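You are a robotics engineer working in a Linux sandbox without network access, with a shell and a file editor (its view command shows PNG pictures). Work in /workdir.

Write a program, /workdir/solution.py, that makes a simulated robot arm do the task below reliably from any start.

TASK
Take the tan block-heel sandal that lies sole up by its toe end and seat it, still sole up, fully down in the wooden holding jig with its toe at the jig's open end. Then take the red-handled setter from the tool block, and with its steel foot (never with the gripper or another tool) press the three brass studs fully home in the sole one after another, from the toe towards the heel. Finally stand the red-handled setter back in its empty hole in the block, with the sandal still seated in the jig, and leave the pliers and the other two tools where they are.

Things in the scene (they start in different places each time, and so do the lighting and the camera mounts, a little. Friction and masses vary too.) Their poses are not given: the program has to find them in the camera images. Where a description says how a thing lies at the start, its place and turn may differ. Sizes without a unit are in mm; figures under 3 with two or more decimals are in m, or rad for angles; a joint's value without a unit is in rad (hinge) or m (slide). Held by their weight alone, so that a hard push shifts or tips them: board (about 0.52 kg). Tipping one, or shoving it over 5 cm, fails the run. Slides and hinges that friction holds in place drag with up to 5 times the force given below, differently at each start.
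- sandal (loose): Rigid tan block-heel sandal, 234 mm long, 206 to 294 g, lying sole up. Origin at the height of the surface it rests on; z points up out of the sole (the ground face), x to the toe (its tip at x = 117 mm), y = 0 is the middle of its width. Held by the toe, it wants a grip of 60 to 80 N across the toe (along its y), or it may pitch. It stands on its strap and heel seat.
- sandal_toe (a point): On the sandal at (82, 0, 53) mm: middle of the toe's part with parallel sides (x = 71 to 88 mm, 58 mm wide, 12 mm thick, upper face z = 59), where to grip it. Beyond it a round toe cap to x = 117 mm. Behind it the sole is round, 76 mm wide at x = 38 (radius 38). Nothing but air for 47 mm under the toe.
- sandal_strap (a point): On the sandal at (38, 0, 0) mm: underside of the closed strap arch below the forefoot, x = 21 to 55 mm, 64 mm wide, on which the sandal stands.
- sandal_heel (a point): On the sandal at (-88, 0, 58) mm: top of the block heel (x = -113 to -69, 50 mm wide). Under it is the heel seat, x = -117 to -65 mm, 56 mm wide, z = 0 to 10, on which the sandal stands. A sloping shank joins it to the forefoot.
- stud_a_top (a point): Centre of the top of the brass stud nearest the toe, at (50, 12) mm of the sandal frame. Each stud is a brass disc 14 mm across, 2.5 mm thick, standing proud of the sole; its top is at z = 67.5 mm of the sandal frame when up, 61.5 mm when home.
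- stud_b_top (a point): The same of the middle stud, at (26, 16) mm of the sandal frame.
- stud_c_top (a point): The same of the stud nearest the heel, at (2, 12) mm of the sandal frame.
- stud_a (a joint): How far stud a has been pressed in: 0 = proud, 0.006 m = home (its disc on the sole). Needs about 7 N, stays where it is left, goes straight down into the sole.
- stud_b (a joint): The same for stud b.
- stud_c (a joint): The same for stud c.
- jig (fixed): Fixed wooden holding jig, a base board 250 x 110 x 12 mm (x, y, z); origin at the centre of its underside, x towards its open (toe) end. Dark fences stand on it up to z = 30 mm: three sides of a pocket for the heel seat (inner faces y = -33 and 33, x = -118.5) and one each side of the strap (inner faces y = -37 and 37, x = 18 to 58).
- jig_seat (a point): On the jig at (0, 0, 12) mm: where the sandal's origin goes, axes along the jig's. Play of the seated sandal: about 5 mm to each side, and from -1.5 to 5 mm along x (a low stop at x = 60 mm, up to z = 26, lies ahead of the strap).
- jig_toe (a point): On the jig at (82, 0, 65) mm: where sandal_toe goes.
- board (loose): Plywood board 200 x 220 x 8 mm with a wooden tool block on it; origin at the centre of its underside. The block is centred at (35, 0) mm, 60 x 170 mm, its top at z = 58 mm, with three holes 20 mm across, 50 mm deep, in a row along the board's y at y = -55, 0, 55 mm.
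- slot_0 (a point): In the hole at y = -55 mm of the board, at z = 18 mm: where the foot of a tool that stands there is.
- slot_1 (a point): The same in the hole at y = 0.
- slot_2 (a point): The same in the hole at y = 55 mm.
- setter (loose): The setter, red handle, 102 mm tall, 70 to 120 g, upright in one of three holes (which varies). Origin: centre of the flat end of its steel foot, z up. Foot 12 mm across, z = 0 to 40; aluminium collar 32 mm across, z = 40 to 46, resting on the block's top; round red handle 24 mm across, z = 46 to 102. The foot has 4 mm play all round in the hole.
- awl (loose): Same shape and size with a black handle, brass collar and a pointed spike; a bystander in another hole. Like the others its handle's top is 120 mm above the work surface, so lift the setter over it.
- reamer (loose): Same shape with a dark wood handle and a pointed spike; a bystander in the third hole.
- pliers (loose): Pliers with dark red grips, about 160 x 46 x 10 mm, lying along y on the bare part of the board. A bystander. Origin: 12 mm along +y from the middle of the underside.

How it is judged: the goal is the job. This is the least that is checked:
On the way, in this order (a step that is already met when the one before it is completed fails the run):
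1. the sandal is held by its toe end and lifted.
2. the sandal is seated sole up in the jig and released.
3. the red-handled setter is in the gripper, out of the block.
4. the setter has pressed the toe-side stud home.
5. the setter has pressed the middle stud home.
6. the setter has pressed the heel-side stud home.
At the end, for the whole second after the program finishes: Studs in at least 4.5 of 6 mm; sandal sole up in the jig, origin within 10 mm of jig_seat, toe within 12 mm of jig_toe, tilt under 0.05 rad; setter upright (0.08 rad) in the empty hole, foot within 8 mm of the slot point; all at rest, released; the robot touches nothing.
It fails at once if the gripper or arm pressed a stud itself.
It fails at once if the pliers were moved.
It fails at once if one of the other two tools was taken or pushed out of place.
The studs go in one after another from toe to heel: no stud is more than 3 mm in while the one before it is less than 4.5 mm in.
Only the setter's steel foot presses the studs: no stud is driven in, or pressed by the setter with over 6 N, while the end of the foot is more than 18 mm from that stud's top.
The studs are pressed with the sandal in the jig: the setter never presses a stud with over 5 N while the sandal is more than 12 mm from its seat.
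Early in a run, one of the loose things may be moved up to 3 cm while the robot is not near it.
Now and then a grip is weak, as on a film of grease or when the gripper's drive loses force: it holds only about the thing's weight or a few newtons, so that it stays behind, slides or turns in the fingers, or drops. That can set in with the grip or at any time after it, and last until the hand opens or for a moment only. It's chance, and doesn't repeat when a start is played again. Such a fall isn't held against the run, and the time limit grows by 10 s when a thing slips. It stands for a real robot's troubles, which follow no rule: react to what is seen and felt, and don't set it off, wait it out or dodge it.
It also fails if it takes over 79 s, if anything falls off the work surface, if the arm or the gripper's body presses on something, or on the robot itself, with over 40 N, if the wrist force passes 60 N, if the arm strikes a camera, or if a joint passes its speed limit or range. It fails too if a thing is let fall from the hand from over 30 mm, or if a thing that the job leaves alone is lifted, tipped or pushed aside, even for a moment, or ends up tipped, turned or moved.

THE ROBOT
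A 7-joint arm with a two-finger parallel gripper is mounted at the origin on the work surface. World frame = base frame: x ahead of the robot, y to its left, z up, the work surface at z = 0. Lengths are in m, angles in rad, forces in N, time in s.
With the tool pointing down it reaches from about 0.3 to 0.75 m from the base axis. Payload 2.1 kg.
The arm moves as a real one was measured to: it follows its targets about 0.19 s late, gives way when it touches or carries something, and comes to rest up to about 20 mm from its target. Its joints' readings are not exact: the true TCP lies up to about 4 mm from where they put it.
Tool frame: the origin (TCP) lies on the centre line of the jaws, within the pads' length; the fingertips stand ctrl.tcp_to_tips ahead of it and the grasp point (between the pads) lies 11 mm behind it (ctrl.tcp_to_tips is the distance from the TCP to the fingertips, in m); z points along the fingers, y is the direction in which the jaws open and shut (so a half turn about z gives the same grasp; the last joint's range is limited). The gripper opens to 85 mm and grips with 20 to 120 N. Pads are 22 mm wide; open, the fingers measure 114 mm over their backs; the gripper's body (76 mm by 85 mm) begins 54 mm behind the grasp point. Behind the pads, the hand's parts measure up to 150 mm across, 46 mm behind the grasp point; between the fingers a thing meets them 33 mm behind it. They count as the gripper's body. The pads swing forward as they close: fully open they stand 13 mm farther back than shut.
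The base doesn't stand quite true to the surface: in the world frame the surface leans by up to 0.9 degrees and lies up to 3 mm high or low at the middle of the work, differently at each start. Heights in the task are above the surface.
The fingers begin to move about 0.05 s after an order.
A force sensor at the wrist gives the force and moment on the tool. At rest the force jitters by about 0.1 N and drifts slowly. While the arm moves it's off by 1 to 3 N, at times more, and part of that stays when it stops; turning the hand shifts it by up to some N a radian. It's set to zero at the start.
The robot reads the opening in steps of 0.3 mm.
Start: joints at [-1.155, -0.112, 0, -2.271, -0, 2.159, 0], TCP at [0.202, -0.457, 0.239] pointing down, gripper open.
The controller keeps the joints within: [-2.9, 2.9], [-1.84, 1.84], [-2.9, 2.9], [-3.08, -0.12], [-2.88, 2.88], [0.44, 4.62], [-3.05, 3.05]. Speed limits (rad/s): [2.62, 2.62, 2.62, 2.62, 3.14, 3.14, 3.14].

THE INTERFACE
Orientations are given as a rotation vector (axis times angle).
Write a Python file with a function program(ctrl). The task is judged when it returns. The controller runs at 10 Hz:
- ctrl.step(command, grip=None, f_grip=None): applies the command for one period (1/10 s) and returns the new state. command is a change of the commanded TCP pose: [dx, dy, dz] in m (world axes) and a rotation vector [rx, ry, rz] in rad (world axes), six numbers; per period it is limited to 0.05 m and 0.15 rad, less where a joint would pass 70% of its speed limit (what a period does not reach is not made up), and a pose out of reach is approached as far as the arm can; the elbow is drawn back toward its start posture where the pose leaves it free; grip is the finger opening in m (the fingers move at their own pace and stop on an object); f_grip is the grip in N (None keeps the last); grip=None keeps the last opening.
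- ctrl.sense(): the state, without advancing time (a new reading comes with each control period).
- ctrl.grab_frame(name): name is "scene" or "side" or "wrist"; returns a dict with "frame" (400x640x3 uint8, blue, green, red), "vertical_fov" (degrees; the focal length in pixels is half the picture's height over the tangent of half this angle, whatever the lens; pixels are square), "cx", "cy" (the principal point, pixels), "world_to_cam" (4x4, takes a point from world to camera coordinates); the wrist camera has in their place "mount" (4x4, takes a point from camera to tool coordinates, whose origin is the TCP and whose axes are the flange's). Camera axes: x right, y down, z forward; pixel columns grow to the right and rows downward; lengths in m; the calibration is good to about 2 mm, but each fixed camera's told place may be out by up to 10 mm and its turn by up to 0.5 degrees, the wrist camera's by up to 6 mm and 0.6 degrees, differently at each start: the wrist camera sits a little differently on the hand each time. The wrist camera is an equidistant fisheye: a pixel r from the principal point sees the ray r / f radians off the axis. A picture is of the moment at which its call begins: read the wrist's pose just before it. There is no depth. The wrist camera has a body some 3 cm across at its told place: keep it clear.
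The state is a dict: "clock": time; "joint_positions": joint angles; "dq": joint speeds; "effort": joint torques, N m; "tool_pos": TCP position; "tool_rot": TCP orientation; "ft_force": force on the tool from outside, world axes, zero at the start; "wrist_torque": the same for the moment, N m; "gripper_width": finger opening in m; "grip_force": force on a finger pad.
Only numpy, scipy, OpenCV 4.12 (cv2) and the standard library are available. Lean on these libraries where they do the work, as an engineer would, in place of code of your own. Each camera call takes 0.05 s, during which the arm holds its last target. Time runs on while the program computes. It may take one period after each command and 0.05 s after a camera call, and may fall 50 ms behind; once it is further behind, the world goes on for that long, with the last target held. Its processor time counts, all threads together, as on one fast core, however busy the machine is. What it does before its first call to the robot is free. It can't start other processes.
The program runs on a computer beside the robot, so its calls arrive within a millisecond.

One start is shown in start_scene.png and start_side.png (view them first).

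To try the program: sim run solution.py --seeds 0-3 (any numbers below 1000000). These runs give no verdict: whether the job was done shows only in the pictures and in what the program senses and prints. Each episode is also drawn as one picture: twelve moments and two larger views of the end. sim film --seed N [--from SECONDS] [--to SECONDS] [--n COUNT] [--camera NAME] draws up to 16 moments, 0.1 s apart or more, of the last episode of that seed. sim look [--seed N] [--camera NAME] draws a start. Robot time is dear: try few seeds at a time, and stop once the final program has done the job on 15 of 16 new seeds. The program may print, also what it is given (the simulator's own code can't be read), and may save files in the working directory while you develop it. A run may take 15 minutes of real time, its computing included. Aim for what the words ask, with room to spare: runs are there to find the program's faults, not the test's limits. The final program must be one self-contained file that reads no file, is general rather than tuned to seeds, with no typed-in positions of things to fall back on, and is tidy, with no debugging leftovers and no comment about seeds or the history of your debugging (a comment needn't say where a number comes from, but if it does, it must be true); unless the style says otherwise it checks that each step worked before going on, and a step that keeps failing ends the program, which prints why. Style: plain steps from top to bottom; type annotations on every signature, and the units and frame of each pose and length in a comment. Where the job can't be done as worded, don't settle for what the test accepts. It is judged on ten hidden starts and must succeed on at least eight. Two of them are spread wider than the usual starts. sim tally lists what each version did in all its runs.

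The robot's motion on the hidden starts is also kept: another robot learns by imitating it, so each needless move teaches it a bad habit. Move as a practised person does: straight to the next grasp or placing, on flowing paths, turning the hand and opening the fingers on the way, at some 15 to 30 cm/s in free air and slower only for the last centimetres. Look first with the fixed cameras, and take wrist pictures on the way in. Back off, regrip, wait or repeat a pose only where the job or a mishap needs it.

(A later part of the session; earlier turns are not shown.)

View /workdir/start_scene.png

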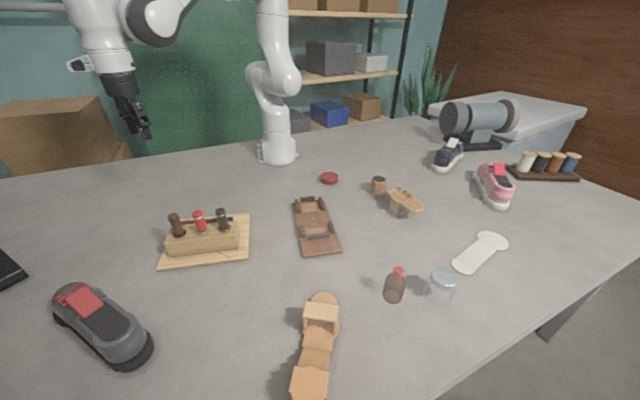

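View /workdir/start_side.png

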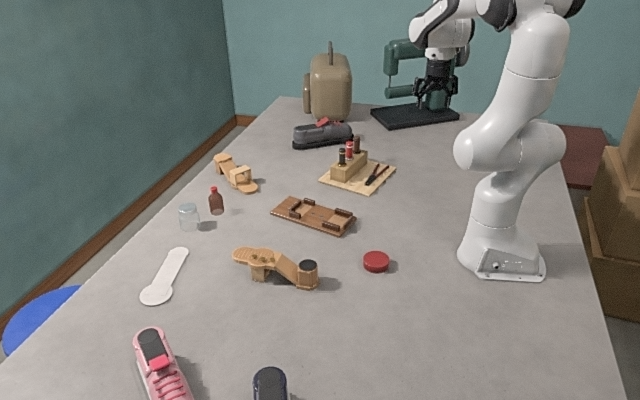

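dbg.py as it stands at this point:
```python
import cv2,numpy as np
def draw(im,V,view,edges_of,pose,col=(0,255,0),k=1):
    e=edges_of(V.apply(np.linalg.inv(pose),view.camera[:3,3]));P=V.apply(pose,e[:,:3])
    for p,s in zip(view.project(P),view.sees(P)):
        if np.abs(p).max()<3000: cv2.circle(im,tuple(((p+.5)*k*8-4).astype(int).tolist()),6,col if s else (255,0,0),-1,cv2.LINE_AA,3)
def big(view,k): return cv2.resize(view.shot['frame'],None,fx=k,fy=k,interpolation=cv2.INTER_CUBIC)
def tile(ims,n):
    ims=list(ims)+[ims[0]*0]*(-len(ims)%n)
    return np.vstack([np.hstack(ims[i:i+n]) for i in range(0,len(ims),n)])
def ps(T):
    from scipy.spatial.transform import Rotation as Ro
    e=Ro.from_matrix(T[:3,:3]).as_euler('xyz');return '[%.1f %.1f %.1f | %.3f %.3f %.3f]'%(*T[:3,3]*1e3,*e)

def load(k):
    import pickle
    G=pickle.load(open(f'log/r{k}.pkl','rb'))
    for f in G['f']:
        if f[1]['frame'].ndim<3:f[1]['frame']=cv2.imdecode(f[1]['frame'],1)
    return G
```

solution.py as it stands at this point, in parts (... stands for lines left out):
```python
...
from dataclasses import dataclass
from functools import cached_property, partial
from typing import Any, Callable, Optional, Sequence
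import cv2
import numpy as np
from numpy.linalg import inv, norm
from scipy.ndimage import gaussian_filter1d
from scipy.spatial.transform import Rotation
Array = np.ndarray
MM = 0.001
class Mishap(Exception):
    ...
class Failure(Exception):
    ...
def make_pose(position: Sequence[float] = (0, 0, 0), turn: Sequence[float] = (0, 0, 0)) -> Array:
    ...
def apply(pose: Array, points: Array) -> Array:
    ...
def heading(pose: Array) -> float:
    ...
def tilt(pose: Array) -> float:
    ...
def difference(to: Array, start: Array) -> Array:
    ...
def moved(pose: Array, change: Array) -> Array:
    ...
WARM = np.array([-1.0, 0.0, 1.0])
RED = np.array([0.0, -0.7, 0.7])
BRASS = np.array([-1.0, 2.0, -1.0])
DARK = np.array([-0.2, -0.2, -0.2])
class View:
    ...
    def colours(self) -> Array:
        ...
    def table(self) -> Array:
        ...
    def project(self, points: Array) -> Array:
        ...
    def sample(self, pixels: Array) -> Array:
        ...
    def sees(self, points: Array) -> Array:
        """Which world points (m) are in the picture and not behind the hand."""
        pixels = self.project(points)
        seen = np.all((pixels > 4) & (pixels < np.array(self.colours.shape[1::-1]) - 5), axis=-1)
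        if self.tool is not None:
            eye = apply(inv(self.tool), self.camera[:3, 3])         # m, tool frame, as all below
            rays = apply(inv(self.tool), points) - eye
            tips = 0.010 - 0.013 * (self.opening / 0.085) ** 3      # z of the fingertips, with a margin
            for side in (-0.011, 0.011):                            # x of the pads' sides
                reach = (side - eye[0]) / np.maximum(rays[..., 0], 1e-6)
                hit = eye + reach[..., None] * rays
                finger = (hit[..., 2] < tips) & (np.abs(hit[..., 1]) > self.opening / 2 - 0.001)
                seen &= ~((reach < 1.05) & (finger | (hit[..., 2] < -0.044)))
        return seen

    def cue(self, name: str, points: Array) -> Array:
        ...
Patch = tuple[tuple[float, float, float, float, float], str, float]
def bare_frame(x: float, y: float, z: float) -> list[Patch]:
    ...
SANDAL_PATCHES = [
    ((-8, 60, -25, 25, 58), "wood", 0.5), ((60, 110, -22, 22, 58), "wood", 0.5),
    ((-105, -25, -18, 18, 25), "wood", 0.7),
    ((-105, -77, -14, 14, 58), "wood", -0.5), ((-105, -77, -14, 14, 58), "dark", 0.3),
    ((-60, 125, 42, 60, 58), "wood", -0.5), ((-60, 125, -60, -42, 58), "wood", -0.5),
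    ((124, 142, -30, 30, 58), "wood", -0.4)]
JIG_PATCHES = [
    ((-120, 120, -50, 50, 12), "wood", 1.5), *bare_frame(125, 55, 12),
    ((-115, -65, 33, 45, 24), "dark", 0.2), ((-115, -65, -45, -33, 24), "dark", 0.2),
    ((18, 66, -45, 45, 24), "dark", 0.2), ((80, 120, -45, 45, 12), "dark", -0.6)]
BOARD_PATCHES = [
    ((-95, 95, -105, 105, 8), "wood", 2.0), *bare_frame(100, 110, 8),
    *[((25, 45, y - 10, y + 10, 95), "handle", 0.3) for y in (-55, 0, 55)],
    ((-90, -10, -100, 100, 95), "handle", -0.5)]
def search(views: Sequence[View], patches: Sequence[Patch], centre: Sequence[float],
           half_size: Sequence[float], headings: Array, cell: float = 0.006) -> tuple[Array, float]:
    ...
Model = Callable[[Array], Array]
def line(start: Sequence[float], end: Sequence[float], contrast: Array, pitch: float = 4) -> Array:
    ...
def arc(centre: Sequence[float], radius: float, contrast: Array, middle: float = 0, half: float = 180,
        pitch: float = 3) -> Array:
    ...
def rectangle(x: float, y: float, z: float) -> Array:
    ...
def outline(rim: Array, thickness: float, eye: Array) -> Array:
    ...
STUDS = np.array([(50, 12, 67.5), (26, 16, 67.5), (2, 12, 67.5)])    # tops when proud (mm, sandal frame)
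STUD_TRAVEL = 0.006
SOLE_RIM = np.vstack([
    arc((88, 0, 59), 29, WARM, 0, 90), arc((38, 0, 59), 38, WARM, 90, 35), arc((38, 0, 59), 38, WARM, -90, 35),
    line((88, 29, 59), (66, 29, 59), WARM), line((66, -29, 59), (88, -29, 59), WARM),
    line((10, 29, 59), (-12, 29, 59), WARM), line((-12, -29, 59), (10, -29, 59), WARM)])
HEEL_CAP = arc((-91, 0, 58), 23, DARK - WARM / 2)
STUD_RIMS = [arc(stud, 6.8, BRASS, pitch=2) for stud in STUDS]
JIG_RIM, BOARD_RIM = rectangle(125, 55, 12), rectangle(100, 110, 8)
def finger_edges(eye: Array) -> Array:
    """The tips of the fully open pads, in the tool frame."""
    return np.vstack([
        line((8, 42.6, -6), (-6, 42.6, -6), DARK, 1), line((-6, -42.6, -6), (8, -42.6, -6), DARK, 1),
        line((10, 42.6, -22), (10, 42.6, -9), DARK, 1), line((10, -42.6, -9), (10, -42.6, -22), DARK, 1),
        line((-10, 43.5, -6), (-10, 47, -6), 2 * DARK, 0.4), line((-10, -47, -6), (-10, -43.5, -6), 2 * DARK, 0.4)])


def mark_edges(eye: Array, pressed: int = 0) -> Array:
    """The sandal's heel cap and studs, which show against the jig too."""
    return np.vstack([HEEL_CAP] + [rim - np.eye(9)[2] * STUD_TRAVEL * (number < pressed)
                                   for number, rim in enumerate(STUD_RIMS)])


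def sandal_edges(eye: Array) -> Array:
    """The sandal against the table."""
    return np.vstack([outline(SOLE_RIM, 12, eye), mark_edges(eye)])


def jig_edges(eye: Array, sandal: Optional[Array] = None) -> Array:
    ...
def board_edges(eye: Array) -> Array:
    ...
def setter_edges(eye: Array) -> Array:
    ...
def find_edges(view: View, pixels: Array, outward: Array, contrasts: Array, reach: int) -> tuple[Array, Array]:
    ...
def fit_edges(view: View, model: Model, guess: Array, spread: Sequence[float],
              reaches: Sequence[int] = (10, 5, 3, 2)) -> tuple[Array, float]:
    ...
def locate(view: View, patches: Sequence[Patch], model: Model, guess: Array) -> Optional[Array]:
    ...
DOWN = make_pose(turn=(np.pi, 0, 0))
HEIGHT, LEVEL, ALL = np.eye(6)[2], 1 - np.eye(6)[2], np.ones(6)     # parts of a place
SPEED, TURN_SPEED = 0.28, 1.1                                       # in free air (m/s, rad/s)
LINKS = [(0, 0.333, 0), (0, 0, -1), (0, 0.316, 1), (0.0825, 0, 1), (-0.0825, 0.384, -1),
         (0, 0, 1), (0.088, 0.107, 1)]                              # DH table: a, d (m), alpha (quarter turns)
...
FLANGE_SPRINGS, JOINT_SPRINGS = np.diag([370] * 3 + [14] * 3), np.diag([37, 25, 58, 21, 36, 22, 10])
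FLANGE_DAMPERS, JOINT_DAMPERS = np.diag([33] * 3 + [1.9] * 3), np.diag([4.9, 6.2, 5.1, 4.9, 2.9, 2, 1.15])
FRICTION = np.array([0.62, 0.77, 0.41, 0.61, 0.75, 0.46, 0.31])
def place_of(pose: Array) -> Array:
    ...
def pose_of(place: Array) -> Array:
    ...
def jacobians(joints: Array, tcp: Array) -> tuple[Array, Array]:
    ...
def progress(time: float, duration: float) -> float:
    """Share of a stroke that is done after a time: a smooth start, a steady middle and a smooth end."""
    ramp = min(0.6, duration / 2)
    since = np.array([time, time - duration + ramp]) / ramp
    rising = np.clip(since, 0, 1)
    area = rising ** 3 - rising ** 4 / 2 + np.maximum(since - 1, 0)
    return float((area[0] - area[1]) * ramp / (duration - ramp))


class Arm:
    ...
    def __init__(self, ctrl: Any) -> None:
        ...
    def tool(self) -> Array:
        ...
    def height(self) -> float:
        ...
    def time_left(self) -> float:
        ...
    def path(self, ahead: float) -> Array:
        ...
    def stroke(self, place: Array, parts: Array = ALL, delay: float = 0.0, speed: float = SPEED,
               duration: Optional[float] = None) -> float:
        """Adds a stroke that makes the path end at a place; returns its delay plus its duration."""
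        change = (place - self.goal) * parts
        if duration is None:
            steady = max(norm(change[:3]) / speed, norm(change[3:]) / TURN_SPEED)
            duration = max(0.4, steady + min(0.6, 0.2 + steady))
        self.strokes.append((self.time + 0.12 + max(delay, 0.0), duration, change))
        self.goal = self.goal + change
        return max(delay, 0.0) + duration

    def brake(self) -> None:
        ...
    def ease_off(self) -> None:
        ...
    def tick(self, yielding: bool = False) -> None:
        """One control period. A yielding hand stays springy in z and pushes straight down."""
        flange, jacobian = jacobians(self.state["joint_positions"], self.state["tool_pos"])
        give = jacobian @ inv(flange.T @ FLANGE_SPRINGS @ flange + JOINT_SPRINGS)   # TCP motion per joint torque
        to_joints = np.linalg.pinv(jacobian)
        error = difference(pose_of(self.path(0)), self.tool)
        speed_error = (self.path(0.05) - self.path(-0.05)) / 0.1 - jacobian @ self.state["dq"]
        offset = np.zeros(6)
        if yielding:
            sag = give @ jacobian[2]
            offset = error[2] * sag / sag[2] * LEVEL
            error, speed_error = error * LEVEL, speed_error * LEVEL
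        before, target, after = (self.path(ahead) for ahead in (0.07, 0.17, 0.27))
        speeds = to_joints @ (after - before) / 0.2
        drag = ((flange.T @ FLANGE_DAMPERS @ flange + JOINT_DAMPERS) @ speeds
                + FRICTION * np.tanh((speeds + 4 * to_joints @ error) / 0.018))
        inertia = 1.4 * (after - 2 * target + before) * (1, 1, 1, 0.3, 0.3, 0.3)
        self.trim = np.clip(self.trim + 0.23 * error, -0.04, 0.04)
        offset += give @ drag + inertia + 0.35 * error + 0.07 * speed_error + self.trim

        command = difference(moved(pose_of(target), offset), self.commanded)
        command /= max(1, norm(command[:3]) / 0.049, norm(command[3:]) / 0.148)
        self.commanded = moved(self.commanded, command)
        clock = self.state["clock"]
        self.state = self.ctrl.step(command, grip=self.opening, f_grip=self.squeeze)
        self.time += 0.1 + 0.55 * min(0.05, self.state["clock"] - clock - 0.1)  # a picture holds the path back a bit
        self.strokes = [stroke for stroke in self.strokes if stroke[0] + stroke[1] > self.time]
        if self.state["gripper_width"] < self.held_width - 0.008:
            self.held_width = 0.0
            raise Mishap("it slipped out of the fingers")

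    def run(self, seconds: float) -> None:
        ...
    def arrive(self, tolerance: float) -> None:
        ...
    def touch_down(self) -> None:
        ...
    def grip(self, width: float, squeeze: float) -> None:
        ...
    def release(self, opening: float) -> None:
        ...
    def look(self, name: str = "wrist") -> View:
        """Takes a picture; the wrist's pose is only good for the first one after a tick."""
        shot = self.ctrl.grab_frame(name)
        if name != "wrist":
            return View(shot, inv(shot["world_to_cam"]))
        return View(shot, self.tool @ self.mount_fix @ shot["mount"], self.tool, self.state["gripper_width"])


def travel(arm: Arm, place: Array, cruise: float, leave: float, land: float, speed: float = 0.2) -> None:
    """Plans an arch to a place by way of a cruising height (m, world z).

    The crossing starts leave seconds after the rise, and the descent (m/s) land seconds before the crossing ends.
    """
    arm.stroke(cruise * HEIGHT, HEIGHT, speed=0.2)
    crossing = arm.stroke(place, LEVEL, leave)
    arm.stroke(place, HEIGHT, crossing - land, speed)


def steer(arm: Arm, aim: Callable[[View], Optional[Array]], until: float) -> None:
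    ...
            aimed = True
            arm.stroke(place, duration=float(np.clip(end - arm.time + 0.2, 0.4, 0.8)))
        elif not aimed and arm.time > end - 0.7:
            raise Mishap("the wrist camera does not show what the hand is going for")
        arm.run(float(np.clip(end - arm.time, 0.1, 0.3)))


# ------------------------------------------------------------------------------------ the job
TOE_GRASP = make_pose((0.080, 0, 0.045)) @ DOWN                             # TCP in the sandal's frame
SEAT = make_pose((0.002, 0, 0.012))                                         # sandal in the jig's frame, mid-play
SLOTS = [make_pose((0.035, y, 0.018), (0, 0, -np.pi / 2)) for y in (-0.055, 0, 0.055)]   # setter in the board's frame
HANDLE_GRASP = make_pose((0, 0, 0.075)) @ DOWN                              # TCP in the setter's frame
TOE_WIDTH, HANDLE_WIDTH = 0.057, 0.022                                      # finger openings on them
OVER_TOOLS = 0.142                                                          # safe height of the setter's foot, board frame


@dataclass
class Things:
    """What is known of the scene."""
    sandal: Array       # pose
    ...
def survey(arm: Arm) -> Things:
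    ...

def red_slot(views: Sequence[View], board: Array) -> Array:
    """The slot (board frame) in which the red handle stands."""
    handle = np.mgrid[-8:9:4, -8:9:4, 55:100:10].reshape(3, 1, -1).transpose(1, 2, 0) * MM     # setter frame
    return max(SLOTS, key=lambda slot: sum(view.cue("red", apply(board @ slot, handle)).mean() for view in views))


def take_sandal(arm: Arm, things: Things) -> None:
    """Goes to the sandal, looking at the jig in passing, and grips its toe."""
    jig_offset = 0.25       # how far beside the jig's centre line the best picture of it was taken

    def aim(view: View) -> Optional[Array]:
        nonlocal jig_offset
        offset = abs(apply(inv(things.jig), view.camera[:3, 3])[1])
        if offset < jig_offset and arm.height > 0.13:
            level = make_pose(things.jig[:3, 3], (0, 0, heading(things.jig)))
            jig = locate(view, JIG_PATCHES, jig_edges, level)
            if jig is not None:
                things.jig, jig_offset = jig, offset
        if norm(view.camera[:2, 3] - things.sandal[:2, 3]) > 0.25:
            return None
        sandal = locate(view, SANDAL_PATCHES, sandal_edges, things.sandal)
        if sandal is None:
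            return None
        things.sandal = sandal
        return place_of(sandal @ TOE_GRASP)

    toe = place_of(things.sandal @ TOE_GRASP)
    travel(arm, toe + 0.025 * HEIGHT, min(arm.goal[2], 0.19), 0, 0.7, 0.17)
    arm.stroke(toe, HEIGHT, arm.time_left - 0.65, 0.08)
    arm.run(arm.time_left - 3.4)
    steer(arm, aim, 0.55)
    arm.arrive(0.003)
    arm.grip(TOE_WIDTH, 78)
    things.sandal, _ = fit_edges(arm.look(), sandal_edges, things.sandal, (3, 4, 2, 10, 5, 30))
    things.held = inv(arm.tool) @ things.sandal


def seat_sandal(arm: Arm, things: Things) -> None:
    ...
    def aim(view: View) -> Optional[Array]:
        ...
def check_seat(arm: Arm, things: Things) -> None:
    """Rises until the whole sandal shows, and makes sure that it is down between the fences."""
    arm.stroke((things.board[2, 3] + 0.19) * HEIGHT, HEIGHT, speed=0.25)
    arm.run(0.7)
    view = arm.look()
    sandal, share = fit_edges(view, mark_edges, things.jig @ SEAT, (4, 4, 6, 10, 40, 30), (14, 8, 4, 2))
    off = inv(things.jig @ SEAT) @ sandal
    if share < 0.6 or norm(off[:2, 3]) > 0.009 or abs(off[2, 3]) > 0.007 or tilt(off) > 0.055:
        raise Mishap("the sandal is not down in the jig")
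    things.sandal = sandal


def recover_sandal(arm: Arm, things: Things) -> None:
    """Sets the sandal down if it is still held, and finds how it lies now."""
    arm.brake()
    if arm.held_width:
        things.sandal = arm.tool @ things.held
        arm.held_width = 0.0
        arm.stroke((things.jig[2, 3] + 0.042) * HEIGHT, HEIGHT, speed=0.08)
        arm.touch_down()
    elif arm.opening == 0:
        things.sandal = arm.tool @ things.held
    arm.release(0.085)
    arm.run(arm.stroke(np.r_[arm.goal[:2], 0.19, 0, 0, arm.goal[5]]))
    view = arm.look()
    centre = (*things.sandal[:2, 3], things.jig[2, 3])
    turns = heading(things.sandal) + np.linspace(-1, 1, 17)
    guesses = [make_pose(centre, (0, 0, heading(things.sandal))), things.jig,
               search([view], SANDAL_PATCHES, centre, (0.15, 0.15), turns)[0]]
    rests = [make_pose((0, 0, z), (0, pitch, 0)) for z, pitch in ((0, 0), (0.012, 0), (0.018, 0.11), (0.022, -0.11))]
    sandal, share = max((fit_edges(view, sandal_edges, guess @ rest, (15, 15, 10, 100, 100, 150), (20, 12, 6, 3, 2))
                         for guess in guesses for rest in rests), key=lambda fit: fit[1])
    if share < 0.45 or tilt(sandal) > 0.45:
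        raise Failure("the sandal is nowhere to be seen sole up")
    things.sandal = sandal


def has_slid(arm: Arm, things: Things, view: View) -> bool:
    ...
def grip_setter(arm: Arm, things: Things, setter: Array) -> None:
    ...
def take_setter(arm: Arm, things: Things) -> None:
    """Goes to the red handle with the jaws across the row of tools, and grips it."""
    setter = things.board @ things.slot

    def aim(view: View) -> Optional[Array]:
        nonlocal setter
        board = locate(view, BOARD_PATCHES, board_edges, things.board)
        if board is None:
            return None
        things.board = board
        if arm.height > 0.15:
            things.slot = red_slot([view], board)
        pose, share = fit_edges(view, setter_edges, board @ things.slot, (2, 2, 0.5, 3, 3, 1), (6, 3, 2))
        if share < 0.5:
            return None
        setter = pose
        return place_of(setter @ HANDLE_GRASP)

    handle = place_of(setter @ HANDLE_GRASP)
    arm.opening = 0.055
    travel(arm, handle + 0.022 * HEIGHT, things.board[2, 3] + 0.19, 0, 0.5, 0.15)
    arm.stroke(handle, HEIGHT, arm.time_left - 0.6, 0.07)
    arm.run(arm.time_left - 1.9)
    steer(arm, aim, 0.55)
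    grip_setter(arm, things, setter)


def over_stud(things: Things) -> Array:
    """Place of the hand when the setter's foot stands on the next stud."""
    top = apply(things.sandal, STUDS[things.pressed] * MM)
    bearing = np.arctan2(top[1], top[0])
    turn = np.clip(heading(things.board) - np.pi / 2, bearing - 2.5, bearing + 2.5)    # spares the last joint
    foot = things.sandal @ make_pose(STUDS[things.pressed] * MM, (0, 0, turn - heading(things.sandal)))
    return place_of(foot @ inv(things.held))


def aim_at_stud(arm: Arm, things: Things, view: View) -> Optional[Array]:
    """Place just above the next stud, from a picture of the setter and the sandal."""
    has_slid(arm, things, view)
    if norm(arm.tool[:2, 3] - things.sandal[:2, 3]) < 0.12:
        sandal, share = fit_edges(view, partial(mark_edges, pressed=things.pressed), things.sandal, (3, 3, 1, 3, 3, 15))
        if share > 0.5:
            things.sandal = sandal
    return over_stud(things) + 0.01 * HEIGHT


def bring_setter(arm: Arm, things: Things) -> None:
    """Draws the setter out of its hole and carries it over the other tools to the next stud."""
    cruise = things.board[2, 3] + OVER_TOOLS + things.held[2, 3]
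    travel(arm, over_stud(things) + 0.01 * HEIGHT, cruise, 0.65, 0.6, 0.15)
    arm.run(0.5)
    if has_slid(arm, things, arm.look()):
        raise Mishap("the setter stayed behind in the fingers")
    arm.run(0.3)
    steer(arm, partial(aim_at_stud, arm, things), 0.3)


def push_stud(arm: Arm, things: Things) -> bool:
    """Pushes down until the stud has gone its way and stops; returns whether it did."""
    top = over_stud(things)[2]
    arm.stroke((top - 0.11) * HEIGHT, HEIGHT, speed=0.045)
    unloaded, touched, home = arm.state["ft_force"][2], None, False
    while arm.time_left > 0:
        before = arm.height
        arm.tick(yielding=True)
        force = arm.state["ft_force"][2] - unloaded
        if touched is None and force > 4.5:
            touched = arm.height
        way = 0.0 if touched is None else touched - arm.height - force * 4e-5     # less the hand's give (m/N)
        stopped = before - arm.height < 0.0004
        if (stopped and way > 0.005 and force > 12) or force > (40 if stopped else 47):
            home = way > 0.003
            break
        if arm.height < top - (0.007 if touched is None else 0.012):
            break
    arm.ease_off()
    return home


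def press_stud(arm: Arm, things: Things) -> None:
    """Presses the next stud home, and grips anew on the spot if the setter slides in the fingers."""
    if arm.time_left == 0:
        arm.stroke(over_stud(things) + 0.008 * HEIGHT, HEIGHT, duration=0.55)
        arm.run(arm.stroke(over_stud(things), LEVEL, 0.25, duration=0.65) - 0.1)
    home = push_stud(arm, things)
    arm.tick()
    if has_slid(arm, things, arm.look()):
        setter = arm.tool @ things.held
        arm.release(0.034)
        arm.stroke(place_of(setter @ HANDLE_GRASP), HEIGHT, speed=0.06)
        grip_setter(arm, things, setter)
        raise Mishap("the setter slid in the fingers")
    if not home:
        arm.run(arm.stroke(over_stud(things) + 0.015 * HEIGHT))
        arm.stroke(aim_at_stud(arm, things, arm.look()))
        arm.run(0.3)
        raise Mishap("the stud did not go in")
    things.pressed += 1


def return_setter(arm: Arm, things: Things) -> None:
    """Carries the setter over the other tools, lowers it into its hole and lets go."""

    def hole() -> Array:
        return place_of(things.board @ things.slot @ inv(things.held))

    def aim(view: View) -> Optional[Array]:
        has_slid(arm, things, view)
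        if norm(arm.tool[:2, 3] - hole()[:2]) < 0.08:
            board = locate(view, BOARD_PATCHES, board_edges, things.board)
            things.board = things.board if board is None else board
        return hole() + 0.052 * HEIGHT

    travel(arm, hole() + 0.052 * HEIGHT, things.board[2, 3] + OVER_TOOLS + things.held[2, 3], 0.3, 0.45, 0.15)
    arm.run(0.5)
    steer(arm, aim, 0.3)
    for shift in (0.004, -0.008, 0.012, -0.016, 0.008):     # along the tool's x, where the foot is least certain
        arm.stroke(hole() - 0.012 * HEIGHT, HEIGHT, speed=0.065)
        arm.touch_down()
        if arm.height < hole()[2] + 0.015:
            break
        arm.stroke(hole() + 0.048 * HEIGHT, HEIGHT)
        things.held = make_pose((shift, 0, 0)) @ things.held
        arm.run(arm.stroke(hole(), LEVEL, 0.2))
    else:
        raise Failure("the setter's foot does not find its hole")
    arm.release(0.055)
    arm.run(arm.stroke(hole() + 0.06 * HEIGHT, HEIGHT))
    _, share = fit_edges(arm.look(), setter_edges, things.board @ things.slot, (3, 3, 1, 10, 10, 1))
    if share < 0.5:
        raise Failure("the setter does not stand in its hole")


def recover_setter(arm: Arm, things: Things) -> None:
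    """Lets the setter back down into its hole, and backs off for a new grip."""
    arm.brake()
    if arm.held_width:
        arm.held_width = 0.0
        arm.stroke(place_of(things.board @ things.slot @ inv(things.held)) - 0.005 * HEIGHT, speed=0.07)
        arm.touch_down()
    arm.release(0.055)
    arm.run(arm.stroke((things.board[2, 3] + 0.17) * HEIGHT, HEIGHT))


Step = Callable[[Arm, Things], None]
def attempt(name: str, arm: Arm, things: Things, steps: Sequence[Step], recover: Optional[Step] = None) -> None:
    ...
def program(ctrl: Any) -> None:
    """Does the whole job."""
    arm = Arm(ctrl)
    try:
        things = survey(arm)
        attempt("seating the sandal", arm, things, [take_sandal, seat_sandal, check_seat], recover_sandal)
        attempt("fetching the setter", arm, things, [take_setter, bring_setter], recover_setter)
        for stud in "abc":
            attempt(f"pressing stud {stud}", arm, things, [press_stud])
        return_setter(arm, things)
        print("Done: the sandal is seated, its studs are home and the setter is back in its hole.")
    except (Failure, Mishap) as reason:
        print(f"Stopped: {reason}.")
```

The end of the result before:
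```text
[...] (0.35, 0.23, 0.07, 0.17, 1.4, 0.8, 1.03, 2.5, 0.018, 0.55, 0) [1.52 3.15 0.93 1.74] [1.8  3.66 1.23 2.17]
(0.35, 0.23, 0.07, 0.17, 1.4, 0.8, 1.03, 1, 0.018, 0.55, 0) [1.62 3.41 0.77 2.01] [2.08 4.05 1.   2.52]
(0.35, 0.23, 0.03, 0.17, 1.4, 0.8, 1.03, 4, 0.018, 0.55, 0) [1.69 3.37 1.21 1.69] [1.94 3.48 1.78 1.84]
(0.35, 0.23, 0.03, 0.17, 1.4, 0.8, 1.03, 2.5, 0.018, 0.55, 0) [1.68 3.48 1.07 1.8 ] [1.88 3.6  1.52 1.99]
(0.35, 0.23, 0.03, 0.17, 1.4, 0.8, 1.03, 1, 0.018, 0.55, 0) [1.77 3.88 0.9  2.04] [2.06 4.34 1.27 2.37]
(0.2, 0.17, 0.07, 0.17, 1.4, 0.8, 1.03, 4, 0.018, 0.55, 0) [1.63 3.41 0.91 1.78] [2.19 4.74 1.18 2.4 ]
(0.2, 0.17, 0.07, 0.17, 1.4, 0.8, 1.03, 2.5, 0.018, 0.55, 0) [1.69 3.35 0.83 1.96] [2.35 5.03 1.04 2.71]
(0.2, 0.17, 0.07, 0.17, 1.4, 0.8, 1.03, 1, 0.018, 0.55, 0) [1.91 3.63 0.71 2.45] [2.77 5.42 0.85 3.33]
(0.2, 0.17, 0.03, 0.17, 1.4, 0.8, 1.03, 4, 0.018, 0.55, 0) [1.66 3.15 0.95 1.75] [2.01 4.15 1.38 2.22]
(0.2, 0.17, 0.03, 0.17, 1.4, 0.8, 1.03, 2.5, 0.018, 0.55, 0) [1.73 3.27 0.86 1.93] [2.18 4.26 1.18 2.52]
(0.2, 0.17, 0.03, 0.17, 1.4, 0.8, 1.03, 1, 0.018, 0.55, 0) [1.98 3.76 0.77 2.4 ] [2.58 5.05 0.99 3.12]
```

```bash
cd /workdir; python3 - <<'E'
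s=open('solution.py').read()
def rep(a,b):
    global s
    assert s.count(a)==1,a
    s=s.replace(a,b)
def between(a,b,new):
    global s
    i=s.index(a);j=s.index(b,i);s=s[:i]+new+s[j:]
rep("speeds + 4 * to_joints","speeds + 2.5 * to_joints");rep("0.23 * error","0.21 * error");rep("0.35 * error + 0.07 *","0.33 * error + 0.08 *")
rep('''                seen &= ~((reach < 1.05) & (finger | (hit[..., 2] < -0.044)))
''','''                palm = (side > 0) & (hit[..., 2] < -0.044)
                seen &= ~((reach < 1.05) & (finger | palm))
''')
rep("min(0.6, duration / 2)","min(RAMP, duration / 2)");rep("min(0.6, 0.2 + steady)","min(RAMP, 0.2 + steady)")
rep("LINKS = [","RAMP = 0.6                                                          # time a long stroke takes to speed up or stop\nLINKS = [")
between("def travel(","# ------------------------------------------------------------------------------------ the job",'''def descend(arm: Arm, place: Array, delay: float, last: float, creep: float) -> float:
    """Plans a brisk descent to a place that flows into creeping (m/s) for the last stretch (m).

    Returns the time from now at which the brisk part is over.
    """
    brisk = arm.stroke(place + last * HEIGHT, HEIGHT, delay, speed=0.17)
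    arm.stroke(place, HEIGHT, max(delay, brisk - RAMP), speed=creep)
    return brisk


def steer(arm: Arm, aim: Callable[[View], Optional[Array]], seconds: float) -> None:
    """Follows the path for a time, bending its end to the place that each wrist picture gives."""
    end, aimed = arm.time + seconds, False
    while arm.time < end:
        place = aim(arm.look())
        if place is not None:
            aimed = True
            arm.stroke(place, duration=float(np.clip(end - arm.time + 0.2, 0.4, 0.8)))
        elif not aimed and arm.time > end - 0.7:
            raise Mishap("the wrist camera does not show what the hand is going for")
        arm.run(float(np.clip(end - arm.time, 0.1, 0.3)))


''')
between("def take_sandal(","def recover_sandal(",'''def sweep_over_jig(arm: Arm, things: Things) -> None:
    """Sets off for the sandal on a curve that takes the wrist camera over the jig."""
    start, toe = arm.goal, place_of(things.sandal @ TOE_GRASP)
    via = apply(things.jig, np.array([0.04, 0, 0.18]))
    legs = norm(via[:2] - start[:2]), norm(toe[:2] - via[:2])
    first_leg = arm.stroke(np.r_[via, 0, 0, np.interp(legs[0], (0, sum(legs)), (start[5], toe[5]))])
    descend(arm, toe, arm.stroke(toe, LEVEL, first_leg - RAMP) - 0.7, 0.03, 0.07)
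    arm.run(first_leg - RAMP)
    found = []
    for _ in range(3):
        view = arm.look()
        jig = locate(view, JIG_PATCHES, jig_edges, found[-1][1] if found else things.jig)
        if jig is not None:
            found.append((abs(apply(inv(jig), view.camera[:3, 3])[1]), jig))
        arm.run(0.2)
    if not found:
        raise Failure("the wrist camera does not show the jig")
    _, things.jig = min(found, key=lambda sighting: sighting[0])        # the one from most nearly overhead


def take_sandal(arm: Arm, things: Things) -> None:
    """Steers the hand down its path onto the sandal's toe, and grips it."""

    def aim(view: View) -> Optional[Array]:
        near = norm(view.camera[:2, 3] - things.sandal[:2, 3]) < 0.25
        sandal = locate(view, SANDAL_PATCHES, sandal_edges, things.sandal) if near else None
        if sandal is None:
            return None
        things.sandal = sandal
        return place_of(sandal @ TOE_GRASP)

    arm.run(arm.time_left - 2.3)
    steer(arm, aim, arm.time_left - 0.55)
    arm.arrive(0.003)
    things.held = inv(arm.tool) @ things.sandal
    arm.grip(TOE_WIDTH, 78)
    things.sandal, _ = fit_edges(arm.look(), sandal_edges, things.sandal, (3, 4, 2, 10, 5, 30))
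    things.held = inv(arm.tool) @ things.sandal


def seat_sandal(arm: Arm, things: Things) -> None:
    """Carries the sandal just over the fences, lowers it into the jig and lets go."""
    gripped = things.held

    def pushed_home() -> Array:
        return place_of(things.jig @ SEAT @ inv(things.held)) - 0.018 * HEIGHT

    def aim(view: View) -> Optional[Array]:
        in_jig = inv(things.jig) @ arm.tool @ things.held
        over_jig = abs(in_jig[1, 3]) < 0.11
        sandal, share = fit_edges(view, mark_edges if over_jig else sandal_edges, arm.tool @ things.held,
                                  (2, 1, 4, 5, 40, 5))
        slip = difference(inv(arm.tool) @ sandal, gripped)
        if share < 0.35 or norm(slip[:3]) > 0.008 or norm(slip[3:]) > 0.09:
            raise Mishap("the sandal turned in the fingers")
        if not over_jig:
            things.held = inv(arm.tool) @ sandal
        elif abs(in_jig[1, 3]) < 0.05:
            jig, share = fit_edges(view, partial(jig_edges, sandal=in_jig), things.jig, (0.2, 2, 0.1, 1, 1, 4), (6, 3, 2))
            things.jig = jig if share > 0.6 else things.jig
        return pushed_home()

    lift = arm.stroke(max(pushed_home()[2] + 0.058, arm.height + 0.03) * HEIGHT, HEIGHT, speed=0.2)
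    crossing = arm.stroke(pushed_home(), LEVEL, 0.4)
    arm.stroke(pushed_home(), HEIGHT, max(lift, crossing - 0.3), speed=0.05)
    arm.run(0.4)
    steer(arm, aim, crossing - 0.35)
    arm.touch_down()
    things.sandal = arm.tool @ things.held
    arm.release(0.085)


def set_off_for_setter(arm: Arm, things: Things) -> None:
    """Plans the way up, across and down to the red handle, with the jaws across the row of tools."""
    handle = place_of(things.board @ things.slot @ HANDLE_GRASP)
    arm.stroke(handle + 0.097 * HEIGHT, HEIGHT, speed=0.25)
    descend(arm, handle, arm.stroke(handle, LEVEL, 0.5) - 0.5, 0.03, 0.065)


def check_seat(arm: Arm, things: Things) -> None:
    """Makes sure, on the way up, that the sandal is down between the fences."""
    arm.run(0.9)
    view = arm.look()
    sandal, share = fit_edges(view, mark_edges, things.jig @ SEAT, (4, 4, 6, 10, 40, 30), (14, 8, 4, 2))
    off = inv(things.jig @ SEAT) @ sandal
    if share < 0.5 or norm(off[:2, 3]) > 0.009 or abs(off[2, 3]) > 0.007 or tilt(off) > 0.06:
        raise Mishap("the sandal is not down in the jig")
    things.sandal = sandal
    arm.opening = 0.055


''')
rep('''    arm.run(arm.stroke(np.r_[arm.goal[:2], 0.19, 0, 0, arm.goal[5]]))
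''','''    above = place_of(make_pose((*things.sandal[:2, 3], 0.145), (0, 0, heading(things.sandal))) @ TOE_GRASP)
    arm.stroke(above, HEIGHT)
    arm.stroke(above, LEVEL, 0.5)
    arm.run(arm.time_left)
''')
rep('''    things.sandal = sandal


def has_slid''','''    things.sandal = sandal
    toe = place_of(sandal @ TOE_GRASP)
    descend(arm, toe, arm.stroke(toe, LEVEL) - 0.5, 0.03, 0.07)
    arm.tick()


def has_slid''')
rep('"""Sets the sandal down if it is still held, and finds how it lies now."""','"""Sets the sandal down if it is still held, finds how it lies now and plans the way back to its toe."""')
rep('"""Goes to the red handle with the jaws across the row of tools, and grips it."""','"""Steers the hand down its path onto the red handle, and grips it."""')
between("    handle = place_of(setter @ HANDLE_GRASP)\n    arm.opening","def over_stud",'''    arm.run(max(0.1, arm.time_left - 2.0))
    steer(arm, aim, arm.time_left - 0.55)
    grip_setter(arm, things, setter)


''')
rep('''        if share < 0.5:
            return None
        setter = pose
''','''        if share < 0.35:
            return None
        setter = pose
''')
between("def aim_at_stud(","    unloaded, touched, home",'''def aim_at_stud(arm: Arm, things: Things, view: View) -> Optional[Array]:
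    """End of the push on the next stud, from a picture of the setter and the sandal."""
    has_slid(arm, things, view)
    if norm(arm.tool[:2, 3] - things.sandal[:2, 3]) < 0.12:
        sandal, share = fit_edges(view, partial(mark_edges, pressed=things.pressed), things.sandal, (3, 3, 1, 3, 3, 15))
        things.sandal = sandal if share > 0.5 else things.sandal
    return over_stud(things) - PUSH * HEIGHT


def bring_setter(arm: Arm, things: Things) -> None:
    """Draws the setter out of its hole and carries it over the other tools towards the next stud."""
    end = over_stud(things) - PUSH * HEIGHT
    arm.stroke((things.board[2, 3] + OVER_TOOLS + things.held[2, 3]) * HEIGHT, HEIGHT, speed=0.2)
    brisk = descend(arm, end, arm.stroke(end, LEVEL, 0.65) - 0.5, PUSH + 0.024, PUSH_SPEED)
    arm.run(0.5)
    if has_slid(arm, things, arm.look()):
        raise Mishap("the setter stayed behind")
    arm.run(0.3)
    steer(arm, partial(aim_at_stud, arm, things), brisk - 1.05)


def push_stud(arm: Arm, things: Things) -> bool:
    """Follows the path down until the stud has gone its way and stops; returns whether it did."""
    top = over_stud(things)[2]
''')
rep('''        arm.stroke(over_stud(things) + 0.008 * HEIGHT, HEIGHT, duration=0.55)
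        arm.run(arm.stroke(over_stud(things), LEVEL, 0.25, duration=0.65) - 0.1)
''','''        top = over_stud(things)
        arm.stroke(top + 0.008 * HEIGHT, HEIGHT, duration=0.55)
        arm.stroke(top, LEVEL, 0.25, duration=0.65)
        arm.stroke(top - PUSH * HEIGHT, HEIGHT, 0.6, speed=PUSH_SPEED)
        arm.run(0.8)
''')
rep('''        arm.stroke(aim_at_stud(arm, things, arm.look()))
        arm.run(0.3)
''','''        arm.stroke(aim_at_stud(arm, things, arm.look()), speed=PUSH_SPEED)
''')
rep("OVER_TOOLS = ","PUSH, PUSH_SPEED = 0.11, 0.045                                              # how far and fast the path sinks below a stud\nOVER_TOOLS = ")
between("        return hole() + 0.052 * HEIGHT","    else:\n        raise Failure(\"the setter's foot",'''        return hole() - 0.015 * HEIGHT

    arm.stroke((things.board[2, 3] + OVER_TOOLS + things.held[2, 3]) * HEIGHT, HEIGHT, speed=0.2)
    brisk = descend(arm, hole() - 0.015 * HEIGHT, arm.stroke(hole(), LEVEL, 0.3) - 0.45, 0.085, 0.06)
    arm.run(0.5)
    steer(arm, aim, brisk - 0.75)
    for shift in (0.004, -0.008, 0.012, -0.016, 0.008):     # along the tool's x, where the foot is least certain
        arm.touch_down()
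        if arm.height < hole()[2] + 0.015:
            break
        things.held = make_pose((shift, 0, 0)) @ things.held
        arm.stroke(hole() + 0.048 * HEIGHT, HEIGHT)
        arm.run(arm.stroke(hole(), LEVEL, 0.2))
        arm.stroke(hole() - 0.015 * HEIGHT, HEIGHT, speed=0.06)
''')
rep('''    arm.run(arm.stroke((things.board[2, 3] + 0.17) * HEIGHT, HEIGHT))
''','''    set_off_for_setter(arm, things)
''')
rep('''        attempt("seating the sandal", arm, things, [take_sandal, seat_sandal, check_seat], recover_sandal)
''','''        sweep_over_jig(arm, things)
        attempt("seating the sandal", arm, things, [take_sandal, seat_sandal, set_off_for_setter, check_seat],
                recover_sandal)
''')
open('solution.py','w').write(s)
E
cat > summ.py <<'E'
import sys
from solution import *
import solution as V
from dbg import *
for k in sys.argv[1:]:
    G=load(k);F=G['fit'];print('== log',k,'end %.1f'%G['s'][-1]['clock'])
    mins={}
    for i,n,g,p,sh,e in F:mins.setdefault(n,{}).setdefault(i,[]).append(sh)
    print('  shares',{n[:6]:'%.2f/%.2f'%(min(max(x) for x in v.values()),np.median([max(x) for x in v.values()])) for n,v in mins.items()})
    J=[(i,p,sh) for i,n,g,p,sh,e in F if n=='jig_edges'];jig=J[-1][1]
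    for i,p,sh in J:print('   jig',i,ps(np.linalg.inv(jig)@p),'%.2f'%sh)
    seen=0
    for i,n,g,p,sh,e in F:
        if n=='mark_edges' and i>J[-1][0] and seen<3:
            seen+=1;v=View(*G['f'][i][1:]);j,s2=fit_edges(v,partial(jig_edges,sandal=SEAT),jig,(5,5,5,6,6,20))
            print('   seated',i,'vs used jig',ps(np.linalg.inv(jig)@p),'%.2f'%sh,' vs same picture',ps(np.linalg.inv(j)@p),'%.2f'%s2,'jig',ps(np.linalg.inv(jig)@j))
    S=G['s'];c=[s for a,s in zip(S,S[1:]) if a['grip_force']<5<=s['grip_force']]
    print('   grips',[(round(s['clock'],1),round(s['gripper_width']*1e3,1)) for s in c])
E
cat solution.py wrap.py > dev.py; time sim run dev.py --seeds 2-5; python3 summ.py 2 3 4 5
```

```text
seed 2: ran (26.55 s, 0.25 s of it while the program computed)
  peaks (forces smoothed over 0.04 s; joint_speed as a share of its limit): {'wrist_N': 21.85, 'joint_speed': 0.32}
  printed:
    Done: the sandal is seated, its studs are home and the setter is back in its hole.
    log 5
seed 3: ran (25.7 s, 0.15 s of it while the program computed)
  peaks (forces smoothed over 0.04 s; joint_speed as a share of its limit): {'wrist_N': 23.27, 'joint_speed': 0.26}
  printed:
    Done: the sandal is seated, its studs are home and the setter is back in its hole.
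    log 2
seed 4: ran (25.82 s, 0.12 s of it while the program computed)
  peaks (forces smoothed over 0.04 s; joint_speed as a share of its limit): {'wrist_N': 22.67, 'joint_speed': 0.28}
  printed:
    Done: the sandal is seated, its studs are home and the setter is back in its hole.
    log 3
seed 5: ran (31.93 s, 0.13 s of it while the program computed)
  peaks (forces smoothed over 0.04 s; joint_speed as a share of its limit): {'wrist_N': 23.12, 'joint_speed': 0.32}
  printed:
    6.0 s, seating the sandal: the sandal turned in the fingers
    Done: the sandal is seated, its studs are home and the setter is back in its hole.
    log 4
seed 2 drawn, picture: /workdir/pics/film_21_2.png
seed 3 drawn, picture: /workdir/pics/film_21_3.png
seed 4 drawn, picture: /workdir/pics/film_21_4.png
seed 5 drawn, picture: /workdir/pics/film_21_5.png
4 run
== log 2 end 24.4
  shares {'finger': '1.00/1.00', 'jig_ed': '0.00/0.92', 'sandal': '0.83/0.95', 'mark_e': '0.95/0.99', 'board_': '0.84/0.92', 'setter': '0.00/0.84'}
   jig 3 [0.2 -0.9 -0.7 | -0.001 0.010 0.004] 0.92
   jig 4 [-0.1 -0.4 0.3 | -0.002 0.004 0.002] 0.92
   jig 5 [0.0 -0.0 0.0 | 0.000 0.000 -0.000] 0.92
   jig 15 [0.0 -0.0 0.0 | 0.000 0.000 -0.000] 0.00
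   jig 16 [0.0 -0.0 0.0 | 0.000 0.000 -0.000] 0.00
   seated 17 vs used jig [4.9 -1.4 12.0 | 0.001 -0.032 -0.003] 1.00  vs same picture [5.5 -1.2 13.0 | 0.001 -0.031 -0.004] 1.00 jig [-0.6 -0.2 -1.0 | 0.000 -0.001 0.001]
   seated 28 vs used jig [4.4 -2.0 13.1 | 0.001 -0.031 -0.002] 0.97  vs same picture [5.8 -1.3 14.0 | 0.000 -0.032 -0.003] 0.95 jig [-1.5 -0.7 -0.9 | 0.000 0.001 0.000]
   seated 29 vs used jig [4.2 -2.0 13.7 | 0.000 -0.030 0.005] 0.99  vs same picture [5.9 -1.2 12.9 | 0.000 -0.030 0.005] 0.97 jig [-1.8 -0.7 0.8 | 0.000 0.001 0.000]
   grips [(5.0, 56.2), (11.8, 21.9)]
== log 3 end 24.5
  shares {'finger': '1.00/1.00', 'jig_ed': '0.00/0.92', 'sandal': '0.77/0.94', 'mark_e': '0.99/1.00', 'board_': '0.88/0.91', 'setter': '0.00/0.79'}
   jig 3 [-0.3 -0.3 -1.5 | 0.002 0.001 -0.003] 0.92
   jig 4 [0.0 0.0 0.0 | -0.000 0.000 -0.000] 0.93
   jig 5 [-0.1 0.3 0.8 | 0.000 0.000 0.000] 0.93
   jig 14 [0.0 0.0 0.0 | -0.000 0.000 -0.000] 0.00
   seated 15 vs used jig [5.0 -2.0 11.3 | 0.001 -0.027 -0.002] 1.00  vs same picture [4.8 -2.1 13.4 | 0.002 -0.028 -0.002] 1.00 jig [0.2 0.0 -2.0 | -0.001 0.001 0.000]
   seated 25 vs used jig [4.8 -3.1 12.3 | 0.001 -0.026 -0.002] 0.99  vs same picture [5.3 -2.1 13.6 | 0.001 -0.029 -0.001] 1.00 jig [-0.5 -1.0 -1.3 | -0.000 0.003 -0.001]
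   seated 26 vs used jig [4.6 -3.1 13.0 | 0.000 -0.024 0.009] 1.00  vs same picture [5.2 -2.2 13.5 | -0.000 -0.028 0.009] 0.98 jig [-0.6 -1.0 -0.5 | 0.001 0.004 -0.000]
   grips [(4.9, 56.2), (11.4, 21.9)]
== log 4 end 30.6
  shares {'finger': '1.00/1.00', 'jig_ed': '0.00/0.91', 'sandal': '0.87/0.97', 'mark_e': '1.00/1.00', 'board_': '0.84/0.95', 'setter': '0.00/0.88'}
   jig 3 [0.2 -0.9 -1.9 | -0.002 0.000 0.000] 0.90
   jig 4 [0.4 -1.0 -0.2 | -0.001 0.002 -0.001] 0.91
   jig 5 [-0.0 -0.6 0.0 | -0.000 -0.000 -0.001] 0.93
   jig 26 [-0.0 0.0 0.0 | 0.000 0.000 -0.000] 1.00
   jig 27 [-0.0 0.0 0.0 | 0.000 0.000 -0.000] 0.00
   seated 28 vs used jig [5.0 -0.0 11.7 | -0.000 -0.026 -0.004] 1.00  vs same picture [4.9 1.2 13.2 | -0.000 -0.028 -0.002] 1.00 jig [0.1 -1.2 -1.4 | 0.000 0.002 -0.002]
   seated 39 vs used jig [5.3 -0.6 12.2 | -0.000 -0.025 -0.000] 1.00  vs same picture [4.7 0.8 13.2 | -0.001 -0.028 0.002] 1.00 jig [0.6 -1.3 -1.0 | 0.001 0.003 -0.002]
   grips [(5.5, 56.2), (10.2, 56.2), (17.7, 21.9)]
== log 5 end 25.2
  shares {'finger': '1.00/1.00', 'jig_ed': '0.92/0.93', 'sandal': '0.89/0.91', 'mark_e': '0.98/1.00', 'board_': '0.87/0.92', 'setter': '0.00/0.85'}
   jig 3 [-0.0 -0.6 0.3 | -0.000 0.003 0.001] 0.92
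   jig 4 [0.0 -0.6 0.0 | -0.000 0.000 0.001] 0.93
   jig 5 [-0.2 0.6 0.2 | 0.002 -0.000 0.001] 0.92
   jig 16 [0.0 0.2 0.0 | -0.000 0.000 -0.000] 1.00
   jig 17 [0.0 0.0 0.0 | -0.000 0.000 -0.000] 1.00
   seated 18 vs used jig [4.7 -0.4 11.6 | 0.000 -0.035 -0.005] 1.00  vs same picture [5.0 0.6 12.5 | 0.000 -0.035 -0.003] 1.00 jig [-0.3 -0.9 -0.8 | -0.000 -0.001 -0.002]
   seated 29 vs used jig [5.3 -0.5 12.0 | -0.000 -0.034 0.002] 1.00  vs same picture [4.5 0.5 13.2 | -0.000 -0.035 0.003] 1.00 jig [0.8 -1.0 -1.3 | 0.000 0.000 -0.001]
   grips [(5.6, 56.2), (12.7, 21.9)]

real	3m0.578s
user	0m0.058s
sys	0m0.017s
```

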